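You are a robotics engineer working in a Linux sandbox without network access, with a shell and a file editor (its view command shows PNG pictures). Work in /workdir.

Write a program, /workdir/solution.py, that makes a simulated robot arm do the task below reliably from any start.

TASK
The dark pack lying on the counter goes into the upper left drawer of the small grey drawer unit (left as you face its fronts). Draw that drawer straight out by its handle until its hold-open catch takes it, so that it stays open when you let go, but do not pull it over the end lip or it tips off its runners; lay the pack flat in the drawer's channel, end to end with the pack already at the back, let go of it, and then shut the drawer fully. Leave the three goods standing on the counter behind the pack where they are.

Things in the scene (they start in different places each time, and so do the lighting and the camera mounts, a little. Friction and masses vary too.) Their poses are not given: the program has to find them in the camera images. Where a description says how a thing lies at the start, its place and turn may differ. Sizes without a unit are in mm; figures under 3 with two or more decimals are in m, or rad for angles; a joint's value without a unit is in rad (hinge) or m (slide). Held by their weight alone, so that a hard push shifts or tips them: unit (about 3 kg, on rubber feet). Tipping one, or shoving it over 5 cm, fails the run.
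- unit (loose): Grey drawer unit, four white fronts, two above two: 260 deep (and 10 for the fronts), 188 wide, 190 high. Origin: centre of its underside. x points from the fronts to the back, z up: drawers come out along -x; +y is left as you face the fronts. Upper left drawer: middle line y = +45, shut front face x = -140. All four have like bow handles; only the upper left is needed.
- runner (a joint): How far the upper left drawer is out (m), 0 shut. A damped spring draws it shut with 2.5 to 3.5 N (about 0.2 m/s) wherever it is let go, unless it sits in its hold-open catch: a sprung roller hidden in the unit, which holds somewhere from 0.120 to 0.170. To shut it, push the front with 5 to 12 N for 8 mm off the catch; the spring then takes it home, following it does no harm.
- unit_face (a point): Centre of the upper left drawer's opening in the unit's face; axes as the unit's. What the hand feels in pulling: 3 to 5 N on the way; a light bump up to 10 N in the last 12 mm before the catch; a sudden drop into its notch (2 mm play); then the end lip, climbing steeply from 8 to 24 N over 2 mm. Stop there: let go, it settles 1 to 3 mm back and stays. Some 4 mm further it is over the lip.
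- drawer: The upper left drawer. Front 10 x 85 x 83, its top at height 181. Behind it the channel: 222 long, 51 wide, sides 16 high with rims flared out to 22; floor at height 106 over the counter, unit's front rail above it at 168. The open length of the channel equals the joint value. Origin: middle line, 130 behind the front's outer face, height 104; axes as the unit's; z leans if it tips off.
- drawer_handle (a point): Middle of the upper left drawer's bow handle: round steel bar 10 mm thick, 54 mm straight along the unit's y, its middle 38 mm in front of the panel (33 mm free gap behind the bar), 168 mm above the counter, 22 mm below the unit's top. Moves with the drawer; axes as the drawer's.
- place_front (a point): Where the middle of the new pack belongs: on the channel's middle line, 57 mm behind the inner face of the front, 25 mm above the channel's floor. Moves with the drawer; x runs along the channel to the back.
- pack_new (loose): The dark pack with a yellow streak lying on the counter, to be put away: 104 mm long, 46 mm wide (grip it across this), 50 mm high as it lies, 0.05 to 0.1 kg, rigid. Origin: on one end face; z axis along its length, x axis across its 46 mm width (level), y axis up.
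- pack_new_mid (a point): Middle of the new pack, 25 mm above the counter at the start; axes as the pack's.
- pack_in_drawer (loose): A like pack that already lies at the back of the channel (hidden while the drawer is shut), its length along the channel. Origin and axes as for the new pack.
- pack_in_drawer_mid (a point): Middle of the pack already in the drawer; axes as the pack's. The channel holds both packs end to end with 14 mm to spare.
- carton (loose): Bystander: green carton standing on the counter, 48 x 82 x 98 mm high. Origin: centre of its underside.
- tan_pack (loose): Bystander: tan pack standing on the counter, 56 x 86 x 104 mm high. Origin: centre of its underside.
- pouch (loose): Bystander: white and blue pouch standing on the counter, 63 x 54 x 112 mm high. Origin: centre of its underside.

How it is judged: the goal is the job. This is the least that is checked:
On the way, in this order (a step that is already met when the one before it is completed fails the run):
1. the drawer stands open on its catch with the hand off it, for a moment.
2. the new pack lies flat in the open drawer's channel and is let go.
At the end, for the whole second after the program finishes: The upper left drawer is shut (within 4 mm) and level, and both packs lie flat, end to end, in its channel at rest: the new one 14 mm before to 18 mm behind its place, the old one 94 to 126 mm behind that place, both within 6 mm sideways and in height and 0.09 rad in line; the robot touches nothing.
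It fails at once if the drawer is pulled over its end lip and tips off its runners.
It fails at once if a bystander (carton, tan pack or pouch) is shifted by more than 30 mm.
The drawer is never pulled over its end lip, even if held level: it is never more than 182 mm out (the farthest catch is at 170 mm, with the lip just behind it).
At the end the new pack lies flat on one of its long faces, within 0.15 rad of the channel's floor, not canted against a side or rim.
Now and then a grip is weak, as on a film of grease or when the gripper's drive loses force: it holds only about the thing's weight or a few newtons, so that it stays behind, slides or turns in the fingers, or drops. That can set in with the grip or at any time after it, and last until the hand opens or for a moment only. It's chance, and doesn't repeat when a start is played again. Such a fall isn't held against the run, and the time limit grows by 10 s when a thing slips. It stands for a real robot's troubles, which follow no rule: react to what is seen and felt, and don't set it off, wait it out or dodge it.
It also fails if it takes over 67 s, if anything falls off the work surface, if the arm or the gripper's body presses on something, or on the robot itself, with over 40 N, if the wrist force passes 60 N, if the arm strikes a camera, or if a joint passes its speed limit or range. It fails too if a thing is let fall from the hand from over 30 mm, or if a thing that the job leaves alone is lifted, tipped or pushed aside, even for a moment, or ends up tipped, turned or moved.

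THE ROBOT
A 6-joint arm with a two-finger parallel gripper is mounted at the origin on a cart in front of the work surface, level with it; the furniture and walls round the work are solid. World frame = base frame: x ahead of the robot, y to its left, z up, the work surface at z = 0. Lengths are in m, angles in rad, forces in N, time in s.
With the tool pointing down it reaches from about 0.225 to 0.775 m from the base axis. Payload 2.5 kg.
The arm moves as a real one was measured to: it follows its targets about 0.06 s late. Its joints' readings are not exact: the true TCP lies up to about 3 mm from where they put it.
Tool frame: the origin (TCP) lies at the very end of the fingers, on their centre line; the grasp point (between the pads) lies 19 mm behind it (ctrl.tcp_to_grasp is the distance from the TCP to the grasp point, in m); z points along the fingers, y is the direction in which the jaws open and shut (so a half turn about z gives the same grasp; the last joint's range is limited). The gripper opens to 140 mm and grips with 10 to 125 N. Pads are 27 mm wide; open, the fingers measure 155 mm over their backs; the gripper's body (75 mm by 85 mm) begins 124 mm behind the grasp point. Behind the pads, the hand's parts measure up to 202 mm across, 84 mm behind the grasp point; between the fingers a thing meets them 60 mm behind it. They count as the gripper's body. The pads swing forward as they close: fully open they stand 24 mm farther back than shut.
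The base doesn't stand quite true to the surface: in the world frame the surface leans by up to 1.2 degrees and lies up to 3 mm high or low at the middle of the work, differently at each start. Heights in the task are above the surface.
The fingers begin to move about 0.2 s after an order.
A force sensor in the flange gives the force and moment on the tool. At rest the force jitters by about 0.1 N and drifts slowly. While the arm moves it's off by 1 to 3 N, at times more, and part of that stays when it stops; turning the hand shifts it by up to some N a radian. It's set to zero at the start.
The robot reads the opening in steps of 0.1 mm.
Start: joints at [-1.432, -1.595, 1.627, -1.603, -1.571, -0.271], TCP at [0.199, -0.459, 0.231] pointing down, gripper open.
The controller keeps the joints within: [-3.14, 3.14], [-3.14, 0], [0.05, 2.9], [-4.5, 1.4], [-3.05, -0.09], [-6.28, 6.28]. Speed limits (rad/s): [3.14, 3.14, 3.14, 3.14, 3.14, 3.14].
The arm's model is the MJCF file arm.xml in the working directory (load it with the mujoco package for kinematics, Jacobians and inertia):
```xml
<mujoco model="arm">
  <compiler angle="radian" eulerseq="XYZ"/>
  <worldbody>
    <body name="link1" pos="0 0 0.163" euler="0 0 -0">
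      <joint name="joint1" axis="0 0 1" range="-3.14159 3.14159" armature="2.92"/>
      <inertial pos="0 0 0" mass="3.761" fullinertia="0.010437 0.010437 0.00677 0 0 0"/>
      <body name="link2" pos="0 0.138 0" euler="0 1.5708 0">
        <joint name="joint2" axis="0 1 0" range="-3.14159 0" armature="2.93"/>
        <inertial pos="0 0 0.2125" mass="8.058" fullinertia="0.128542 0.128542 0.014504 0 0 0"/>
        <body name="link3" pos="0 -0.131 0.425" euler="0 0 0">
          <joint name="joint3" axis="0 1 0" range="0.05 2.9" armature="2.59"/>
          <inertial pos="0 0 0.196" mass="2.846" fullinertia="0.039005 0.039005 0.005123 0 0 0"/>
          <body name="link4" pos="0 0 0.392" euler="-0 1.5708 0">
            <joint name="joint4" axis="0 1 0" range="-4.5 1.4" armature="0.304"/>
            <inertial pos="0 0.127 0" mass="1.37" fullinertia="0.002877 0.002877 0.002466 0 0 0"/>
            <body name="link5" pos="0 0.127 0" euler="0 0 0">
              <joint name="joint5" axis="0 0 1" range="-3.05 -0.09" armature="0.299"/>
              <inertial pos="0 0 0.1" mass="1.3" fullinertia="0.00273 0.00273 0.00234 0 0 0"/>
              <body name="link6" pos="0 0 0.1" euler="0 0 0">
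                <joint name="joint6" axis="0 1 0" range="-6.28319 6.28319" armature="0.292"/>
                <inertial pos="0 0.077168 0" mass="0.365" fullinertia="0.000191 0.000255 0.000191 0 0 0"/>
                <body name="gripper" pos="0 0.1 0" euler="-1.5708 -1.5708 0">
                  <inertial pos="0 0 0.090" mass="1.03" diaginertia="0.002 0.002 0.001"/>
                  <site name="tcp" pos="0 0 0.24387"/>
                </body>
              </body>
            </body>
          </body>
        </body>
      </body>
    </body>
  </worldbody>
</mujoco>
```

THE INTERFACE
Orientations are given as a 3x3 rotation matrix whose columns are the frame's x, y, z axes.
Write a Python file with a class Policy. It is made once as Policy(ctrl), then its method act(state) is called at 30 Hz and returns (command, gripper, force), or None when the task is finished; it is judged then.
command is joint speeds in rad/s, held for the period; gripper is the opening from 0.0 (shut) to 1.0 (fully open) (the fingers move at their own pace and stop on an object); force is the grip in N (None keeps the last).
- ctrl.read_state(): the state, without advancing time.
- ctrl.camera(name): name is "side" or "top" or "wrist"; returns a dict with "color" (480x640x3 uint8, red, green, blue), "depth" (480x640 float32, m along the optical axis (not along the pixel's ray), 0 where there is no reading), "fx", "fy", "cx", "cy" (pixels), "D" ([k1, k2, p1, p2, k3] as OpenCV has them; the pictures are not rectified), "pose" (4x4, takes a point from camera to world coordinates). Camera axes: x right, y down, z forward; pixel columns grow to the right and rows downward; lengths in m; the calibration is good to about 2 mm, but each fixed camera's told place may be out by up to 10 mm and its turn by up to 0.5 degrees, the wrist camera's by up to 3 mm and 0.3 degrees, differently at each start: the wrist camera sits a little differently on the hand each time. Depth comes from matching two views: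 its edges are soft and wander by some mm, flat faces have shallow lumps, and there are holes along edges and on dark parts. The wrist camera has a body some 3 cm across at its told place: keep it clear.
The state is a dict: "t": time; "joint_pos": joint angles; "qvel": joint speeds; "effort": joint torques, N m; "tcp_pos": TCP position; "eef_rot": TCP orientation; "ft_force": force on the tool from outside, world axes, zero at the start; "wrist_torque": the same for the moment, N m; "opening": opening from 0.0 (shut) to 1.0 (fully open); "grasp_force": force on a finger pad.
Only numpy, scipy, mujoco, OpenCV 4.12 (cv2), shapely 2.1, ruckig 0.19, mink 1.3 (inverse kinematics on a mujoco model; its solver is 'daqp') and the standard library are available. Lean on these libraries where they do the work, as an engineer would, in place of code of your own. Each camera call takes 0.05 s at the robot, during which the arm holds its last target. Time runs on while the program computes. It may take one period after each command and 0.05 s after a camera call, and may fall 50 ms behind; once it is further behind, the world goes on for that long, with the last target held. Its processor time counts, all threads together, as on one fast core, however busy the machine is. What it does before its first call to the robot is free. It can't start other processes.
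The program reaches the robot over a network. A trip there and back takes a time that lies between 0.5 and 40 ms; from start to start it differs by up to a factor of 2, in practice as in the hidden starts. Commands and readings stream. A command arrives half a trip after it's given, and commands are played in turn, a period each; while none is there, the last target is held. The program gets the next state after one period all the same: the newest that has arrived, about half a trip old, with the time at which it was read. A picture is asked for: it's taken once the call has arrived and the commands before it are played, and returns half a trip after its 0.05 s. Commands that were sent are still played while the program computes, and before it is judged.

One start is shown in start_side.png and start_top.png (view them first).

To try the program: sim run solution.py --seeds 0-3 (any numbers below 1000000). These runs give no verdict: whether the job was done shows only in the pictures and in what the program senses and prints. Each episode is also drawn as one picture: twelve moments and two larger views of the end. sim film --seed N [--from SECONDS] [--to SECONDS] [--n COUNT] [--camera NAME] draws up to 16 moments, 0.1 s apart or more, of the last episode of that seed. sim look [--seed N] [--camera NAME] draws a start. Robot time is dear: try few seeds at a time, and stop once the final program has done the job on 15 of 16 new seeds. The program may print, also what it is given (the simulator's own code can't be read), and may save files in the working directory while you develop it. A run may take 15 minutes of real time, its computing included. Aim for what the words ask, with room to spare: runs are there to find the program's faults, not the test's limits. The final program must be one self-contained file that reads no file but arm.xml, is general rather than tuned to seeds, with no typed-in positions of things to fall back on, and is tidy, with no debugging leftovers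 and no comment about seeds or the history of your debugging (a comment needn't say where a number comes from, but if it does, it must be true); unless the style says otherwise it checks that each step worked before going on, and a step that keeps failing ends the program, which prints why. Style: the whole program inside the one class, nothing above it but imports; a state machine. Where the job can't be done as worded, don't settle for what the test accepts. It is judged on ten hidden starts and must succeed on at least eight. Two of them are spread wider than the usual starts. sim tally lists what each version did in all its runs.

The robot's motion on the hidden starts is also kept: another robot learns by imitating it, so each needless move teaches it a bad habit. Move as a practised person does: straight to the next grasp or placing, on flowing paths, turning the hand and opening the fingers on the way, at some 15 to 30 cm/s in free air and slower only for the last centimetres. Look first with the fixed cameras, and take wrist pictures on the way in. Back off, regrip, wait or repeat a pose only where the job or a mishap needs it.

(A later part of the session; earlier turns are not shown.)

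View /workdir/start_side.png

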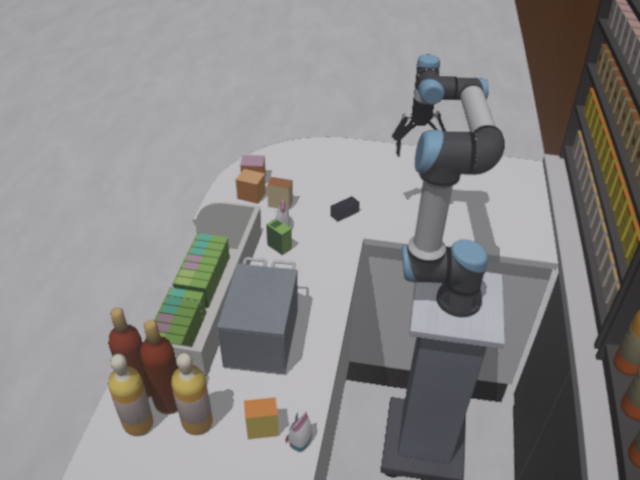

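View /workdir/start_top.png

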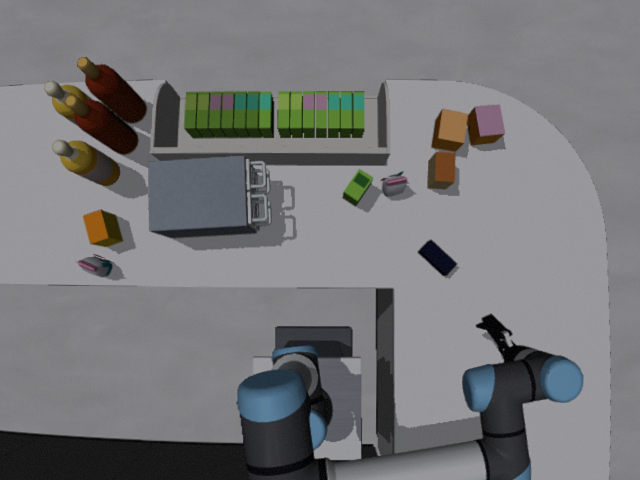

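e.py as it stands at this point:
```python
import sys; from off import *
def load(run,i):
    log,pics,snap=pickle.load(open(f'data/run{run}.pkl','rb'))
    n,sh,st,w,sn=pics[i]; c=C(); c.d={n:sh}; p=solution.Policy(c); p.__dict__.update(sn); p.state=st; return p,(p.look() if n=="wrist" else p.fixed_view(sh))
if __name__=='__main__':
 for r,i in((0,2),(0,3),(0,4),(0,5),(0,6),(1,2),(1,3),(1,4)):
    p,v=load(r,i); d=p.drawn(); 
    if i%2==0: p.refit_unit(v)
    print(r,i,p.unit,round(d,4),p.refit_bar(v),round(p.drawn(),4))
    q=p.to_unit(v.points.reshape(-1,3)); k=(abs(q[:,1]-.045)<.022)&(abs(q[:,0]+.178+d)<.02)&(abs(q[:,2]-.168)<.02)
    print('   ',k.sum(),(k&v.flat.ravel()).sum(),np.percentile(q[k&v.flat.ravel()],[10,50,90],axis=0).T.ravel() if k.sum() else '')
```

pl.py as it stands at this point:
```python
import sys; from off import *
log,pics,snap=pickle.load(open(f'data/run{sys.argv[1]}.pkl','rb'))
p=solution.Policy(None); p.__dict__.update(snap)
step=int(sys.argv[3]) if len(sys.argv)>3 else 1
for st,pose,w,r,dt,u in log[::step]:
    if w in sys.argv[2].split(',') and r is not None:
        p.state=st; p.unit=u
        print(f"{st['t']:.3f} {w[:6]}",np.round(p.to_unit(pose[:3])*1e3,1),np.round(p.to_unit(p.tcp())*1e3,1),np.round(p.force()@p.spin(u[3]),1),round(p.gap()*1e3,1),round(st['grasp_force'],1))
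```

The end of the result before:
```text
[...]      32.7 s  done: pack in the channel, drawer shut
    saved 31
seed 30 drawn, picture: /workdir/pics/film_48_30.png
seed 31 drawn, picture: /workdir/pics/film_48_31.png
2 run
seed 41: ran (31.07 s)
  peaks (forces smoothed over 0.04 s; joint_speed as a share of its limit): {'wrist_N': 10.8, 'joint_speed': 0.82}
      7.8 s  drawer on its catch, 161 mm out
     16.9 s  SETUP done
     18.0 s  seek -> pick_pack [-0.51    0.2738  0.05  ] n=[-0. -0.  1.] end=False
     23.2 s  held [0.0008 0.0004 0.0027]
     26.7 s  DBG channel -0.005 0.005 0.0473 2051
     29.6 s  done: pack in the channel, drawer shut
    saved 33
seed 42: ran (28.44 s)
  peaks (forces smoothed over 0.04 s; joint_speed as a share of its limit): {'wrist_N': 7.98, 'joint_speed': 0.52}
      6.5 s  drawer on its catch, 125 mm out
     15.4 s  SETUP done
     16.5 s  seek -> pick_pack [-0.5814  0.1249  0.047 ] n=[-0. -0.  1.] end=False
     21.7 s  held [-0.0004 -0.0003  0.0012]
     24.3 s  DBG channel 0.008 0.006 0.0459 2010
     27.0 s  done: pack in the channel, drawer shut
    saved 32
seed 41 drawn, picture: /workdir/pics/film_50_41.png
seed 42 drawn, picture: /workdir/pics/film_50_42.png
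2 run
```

```bash
cd /workdir; cat > g.py <<'E'
from e import *
import glob
for r in range(4,len(glob.glob('data/run*'))):
    log,pics,snap=pickle.load(open(f'data/run{r}.pkl','rb'))
    for i,(n,sh,st,w,sn) in enumerate(pics):
        if w=='shut_drawer':
            p,v=load(r,i); u0=pics[[x[3] for x in pics].index('leave_handle')][4]['unit']; q=p.drawn(); a=p.refit_unit(v); b=p.refit_bar(v); print(r,i,a,b,round(q*1e3),round(p.drawn()*1e3,1),'unit moved',np.round((p.unit-u0)*1e3,1))
E
python g.py; python pl.py 30 shut_drawer 2 | tail -52
```

```text
4 7 True True 137 -0.4 unit moved [-1.  -0.6 -0.4  3.9]
5 7 True True 128 -0.7 unit moved [-0.1 -0.3  0.7  6.6]
6 9 True True 125 -1.1 unit moved [-1.   0.   0.5  5.9]
7 9 True True 144 -1.1 unit moved [-2.9 -0.4 -0.7  9.6]
8 7 True True 150 -1.1 unit moved [-2.2 -0.9 -0.5 13.4]
9 7 True True 147 -0.4 unit moved [-0.9 -0.8 -0.5  9.2]
10 7 True True 143 -0.3 unit moved [-0.7 -0.3  0.1  6.1]
11 9 True True 151 -0.6 unit moved [-0.7 -0.4  0.2  4.6]
12 9 True True 151 -0.6 unit moved [-1.2  0.2  0.5  9.9]
13 13 True True 140 -0.9 unit moved [-1.  -1.2 -0.6 13.5]
14 6 True True 160 -0.5 unit moved [-1.6 -1.1 -0.7  7.6]
14 13 True True 158 -0.6 unit moved [-2.3 -1.3 -0.7 13.2]
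15 11 True True 121 -1.0 unit moved [-2.2 -0.5 -0.6 13.7]
15 22 True True 121 -1.1 unit moved [-2.2 -1.3 -0.6 21.4]
24 8 True True 165 -0.3 unit moved [-1.2  0.5  0.6  9.4]
25 9 True True 147 -0.5 unit moved [-1.8 -0.8 -0.2 11.3]
26 8 True True 121 -1.3 unit moved [-2.7 -0.6 -0.6 17. ]
27 20 True True 157 -0.8 unit moved [-2.  -0.6 -0.6 42.1]
28 8 True True 127 -0.2 unit moved [-0.7 -0.6 -0.1  4.3]
29 6 True True 123 -1.1 unit moved [-1.8  0.5  0.5  7.7]
29 14 True True 124 -1.0 unit moved [-1.8  0.4  0.5 10. ]
30 10 True True 158 5.1 unit moved [-2.4 -0.2 -0.6  5.2]
30 11 True True 5 -0.8 unit moved [-2.  -0.2 -0.6  6. ]
31 10 True True 153 -0.3 unit moved [-0.6  0.   0.6  7.1]
32 9 True True 126 -0.6 unit moved [-1.4 -0.8  0.2  7.4]
33 9 True True 160 -0.6 unit moved [-0.1 -0.8  0.1  6.2]
30.358 shut_d [-367.3   45.   159.1] [-370.3   45.1  164.5] [-4.3 -2.  -0.7] 12.0 0.0
30.425 shut_d [-364.    45.   157.3] [-368.2   45.1  160.2] [-5.  -2.5 -0.2] 12.0 0.0
30.492 shut_d [-360.4   45.   156.5] [-365.2   45.1  157.7] [-4.4 -1.1 -0.1] 12.0 0.0
30.558 shut_d [-356.8   45.   156.2] [-361.7   45.1  156.6] [-4.6 -2.   0.5] 12.0 0.0
30.625 shut_d [-353.4   45.   156.1] [-358.1   45.   156.2] [-4.7 -1.4 -0.3] 12.0 0.0
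30.692 shut_d [-350.2   45.   156. ] [-354.7   45.   156.1] [-5.2 -1.9 -0.6] 12.0 2.2
30.758 shut_d [-346.9   45.   156. ] [-351.7   45.   156.2] [-4.4 -1.4  0.6] 12.0 0.0
30.825 shut_d [-343.7   45.   156. ] [-348.1   45.   156. ] [-4.9 -1.5 -0.3] 12.0 0.0
30.892 shut_d [-340.4   45.   156.2] [-344.9   45.   156. ] [-4.4 -0.7 -0.9] 12.0 0.0
30.958 shut_d [-336.4   45.   156.9] [-341.6   45.   156.1] [-4.2 -1.7 -0.4] 12.0 0.0
31.025 shut_d [-331.6   45.   158.4] [-337.8   45.   156.6] [-4.7 -2.  -0.4] 12.0 0.0
31.092 shut_d [-325.7   45.   161. ] [-333.3   45.1  157.8] [-4.8 -1.9 -0.6] 12.0 0.0
31.158 shut_d [-318.9   45.   164.5] [-327.9   45.1  160. ] [-4.9 -1.7 -0.5] 12.0 0.0
31.225 shut_d [-311.6   45.   168.5] [-321.4   45.1  163.1] [-5.  -1.5  0.3] 12.0 0.0
31.292 shut_d [-304.1   45.   172.6] [-314.3   45.   166.9] [-4.1 -1.3 -0.3] 12.0 0.0
31.358 shut_d [-296.6   45.   176.8] [-306.8   45.   171.1] [-4.6 -0.9 -0. ] 12.0 0.0
31.425 shut_d [-289.1   45.   180.9] [-299.3   45.   175.3] [-5.4 -1.4 -0.4] 12.0 0.0
31.492 shut_d [-281.6   45.   185.1] [-291.8   45.   179.4] [-4.2 -1.5  0.2] 12.0 0.0
31.558 shut_d [-274.1   45.   189.2] [-284.3   45.   183.6] [-3.9 -2.  -0.1] 12.0 0.0
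31.625 shut_d [-266.5   45.   193.4] [-276.8   45.   187.7] [-4.2 -1.7 -0.2] 12.0 0.0
31.692 shut_d [-259.1   45.   197.5] [-269.3   45.   191.9] [-4.8 -1.9 -0.2] 12.0 0.0
31.758 shut_d [-251.9   45.   201.5] [-261.8   45.   196. ] [-4.9 -1.5  0.7] 12.0 0.0
31.825 shut_d [-245.6   45.   205. ] [-254.5   45.   200.1] [-3.6 -1.8 -0.4] 12.0 0.0
31.892 shut_d [-240.9   45.   207.6] [-247.9   44.9  203.8] [-3.2 -1.4 -0.4] 12.0 0.0
31.958 shut_d [-238.1   45.   209.1] [-242.6   44.9  206.8] [-3.7 -1.9 -0.3] 12.0 0.0
32.025 shut_d [-236.8   45.   209.8] [-239.    44.9  208.7] [-3.7 -1.6 -0.2] 12.0 0.0
32.142 shut_d [-236.1   44.6  209.9] [-236.6   44.6  209.9] [-3.9 -1.7 -0.3] 12.0 0.0
32.208 shut_d [-234.7   44.7  209.4] [-236.2   44.6  210. ] [-4.8 -1.6 -0. ] 12.0 0.0
32.275 shut_d [-231.9   44.7  207.8] [-235.2   44.6  209.7] [-4.9 -1.3  0.2] 12.0 0.0
32.342 shut_d [-227.9   44.8  204.3] [-233.    44.7  208.4] [-4.9 -1.4  1. ] 12.0 0.0
32.408 shut_d [-224.    44.9  198.9] [-229.5   44.7  205.7] [-4.7 -1.6  1.2] 12.0 0.0
32.475 shut_d [-221.2   45.   191.7] [-225.5   44.7  201. ] [-3.7 -1.5  1.3] 12.0 0.0
32.542 shut_d [-219.8   45.   183.6] [-222.2   44.8  194.5] [-3.5 -1.6  1.1] 12.0 0.0
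32.608 shut_d [-219.4   45.   175.4] [-220.3   44.9  186.7] [-3.6 -2.3  1. ] 12.0 0.0
32.675 shut_d [-218.8   45.   168.2] [-219.5   45.   178.5] [-4.2 -1.3  0.5] 12.0 0.0
32.742 shut_d [-217.3   45.   162.7] [-219.    45.   170.8] [-3.3 -1.4  0.2] 12.0 0.0
32.808 shut_d [-214.8   45.   159.1] [-217.8   45.1  164.6] [-3.8 -2.5 -0.7] 12.0 0.0
32.875 shut_d [-211.5   45.   157.3] [-215.6   45.1  160.2] [-4.8 -1.8 -0.6] 12.0 0.0
32.942 shut_d [-208.    45.   156.5] [-212.7   45.1  157.8] [-4.  -0.9 -0.3] 12.0 0.0
33.008 shut_d [-204.6   45.   156.3] [-209.3   45.1  156.7] [-4.1 -1.8 -0.6] 12.0 0.0
33.075 shut_d [-202.    45.   156.8] [-205.8   45.1  156.3] [-4.1 -1.6 -0.5] 12.0 0.0
33.142 shut_d [-201.    45.   158.5] [-202.9   45.1  156.5] [-4.3 -1.7 -0.4] 12.0 0.0
33.208 shut_d [-202.    45.   161.9] [-201.3   45.1  157.8] [-3.2 -1.6 -0.8] 12.0 0.0
33.275 shut_d [-204.9   45.   166.8] [-201.5   45.1  160.5] [-3.3 -1.8 -1.5] 12.0 0.0
33.342 shut_d [-209.1   45.   173. ] [-203.6   45.1  164.9] [-4.3 -1.9 -1.4] 12.0 0.0
33.408 shut_d [-214.    45.   179.6] [-207.4   45.1  170.7] [-3.7 -1.7 -0.4] 12.0 0.0
33.475 shut_d [-219.    45.   186.4] [-212.1   45.   177.2] [-3.7 -1.5 -0. ] 12.0 0.0
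33.542 shut_d [-223.9   45.   193. ] [-217.2   45.   183.9] [-4.8 -1.1  1. ] 12.0 0.0
33.608 shut_d [-228.5   45.   199.2] [-222.1   45.   190.6] [-3.7 -2.1 -1.3] 12.0 0.0
33.675 shut_d [-232.1   45.   204.1] [-226.9   44.9  197. ] [-3.8 -2.5 -0.2] 12.0 0.0
33.742 shut_d [-234.6   45.   207.5] [-230.9   44.9  202.4] [-3.9 -1.9  0.1] 12.0 0.0
33.808 shut_d [-236.    45.   209.3] [-233.9   44.9  206.4] [-4.1 -1.8 -0.3] 12.0 0.0
```

```bash
cd /workdir; cat > h.py <<'E'
from e import *
import glob
def mid(q,x0,x1,z0,z1):
    k=(q[:,0]>x0)&(q[:,0]<x1)&(q[:,2]>z0)&(q[:,2]<z1)&(abs(q[:,1])<.04)
    return np.round(np.percentile(q[k,1],[1,99]).mean()*1e3,1) if k.sum()>50 else np.nan
for r in range(4,len(glob.glob('data/run*'))):
    log,pics,snap=pickle.load(open(f'data/run{r}.pkl','rb'))
    for i,(n,sh,st,w,sn) in enumerate(pics):
        if w=='lay_pack':
            p,v=load(r,i); q=p.to_unit(v.points[v.flat])-[p.PLACE_X-p.drawn(),.045,.106]
            # rims, empty channel, from the hover picture
            p2,v2=load(r,i-1); p2.unit=p.unit; q2=p2.to_unit(v2.points[v2.flat&(v2.in_tool[...,2]>.05)])-[p.PLACE_X-p.drawn(),.045,.106]
            k=(abs(q[:,1])<.012)&(abs(q[:,2]-.049)<.005)
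            xs=np.sort(q[k&(q[:,0]>.03)&(q[:,0]<.08),0]); j=np.argmax(np.diff(xs))
            print(r,'q',round(p.drawn()*1e3),'new y',mid(q,-.04,0,.044,.054),mid(q,0,.045,.044,.054),'old y',mid(q,.062,.1,.045,.054),'rims',mid(q,.02,.07,.012,.026),'gap x',np.round(xs[j:j+2]*1e3,1),'yaw1',np.round((p.unit-pics[3][4]['unit'])*1e3,1))
E
python h.py
```

```text
4 q 137 new y -0.9 -0.2 old y -0.2 rims 0.8 gap x [51.8 58.2] yaw1 [-0.8 -0.4 -0.6  5.4]
5 q 128 new y 0.3 -0.6 old y -0.1 rims 1.2 gap x [52.3 59.9] yaw1 [ 1.2  0.3  0.4 -2.6]
6 q 125 new y -0.5 -0.5 old y -0.5 rims -0.6 gap x [51.6 60.5] yaw1 [-2.7  1.6 -0.5 21. ]
7 q 144 new y 0.3 0.2 old y -0.0 rims 1.0 gap x [51.5 57.6] yaw1 [-10.7   9.4  -4.7  18.9]
8 q 150 new y 0.4 -0.3 old y -0.7 rims 0.8 gap x [50.7 58.3] yaw1 [-1.2 -0.5 -0.4  9.5]
9 q 147 new y -0.0 -0.2 old y -0.3 rims -0.7 gap x [51.9 57.8] yaw1 [-0.7 -0.8 -0.7  7.9]
11 q 151 new y -0.3 -0.1 old y 0.7 rims 1.3 gap x [51.1 60.1] yaw1 [ 0.6 -0.6  0.1  6.9]
12 q 151 new y 0.1 -0.6 old y -0.1 rims 0.4 gap x [51.8 61.9] yaw1 [-0.2  0.4  0.5  6. ]
13 q 140 new y -0.1 -0.3 old y -0.8 rims 0.8 gap x [51.8 57.6] yaw1 [-0.8 -0.8 -0.8 10.7]
14 q 158 new y -0.2 0.1 old y 0.3 rims 1.6 gap x [50.9 60.4] yaw1 [-0.8 -1.1 -0.7 13.1]
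15 q 121 new y -0.2 0.1 old y nan rims 0.5 gap x [49.8 50.3] yaw1 [-7.9 -0.6 -4.1 45.1]
25 q 147 new y -0.1 -0.2 old y 0.1 rims 1.4 gap x [50.7 59. ] yaw1 [-1.2 -0.5 -0.4  9. ]
27 q 157 new y -8.4 -8.2 old y -0.5 rims 27.8 gap x [51.5 57.7] yaw1 [-1.3 -0.3 -0.8 40.5]
27 q 157 new y 0.6 1.1 old y 0.4 rims 0.2 gap x [51.2 57.4] yaw1 [-0.5 -0.3 -0.6 39.6]
28 q 127 new y -0.5 0.8 old y -0.5 rims 1.0 gap x [52.  57.9] yaw1 [-0.1  0.  -0.4  3.4]
29 q 124 new y -0.0 -0.3 old y -1.2 rims 1.1 gap x [51.7 60. ] yaw1 [-0.2  0.9  0.4 -2.7]
30 q 158 new y -0.0 0.1 old y 0.0 rims 1.2 gap x [52.1 60.8] yaw1 [-2.4  0.  -0.6  6.5]
31 q 153 new y 0.1 -0.3 old y 0.8 rims 0.9 gap x [51.2 58.3] yaw1 [0.1 0.  0.6 7.2]
32 q 126 new y 0.0 0.3 old y 0.4 rims 1.2 gap x [51.4 59.4] yaw1 [-0.2  0.5  0.1  4.7]
33 q 160 new y 0.4 0.4 old y 0.1 rims 1.3 gap x [51.5 58.8] yaw1 [-0.1 -0.9  0.1  6.2]
```

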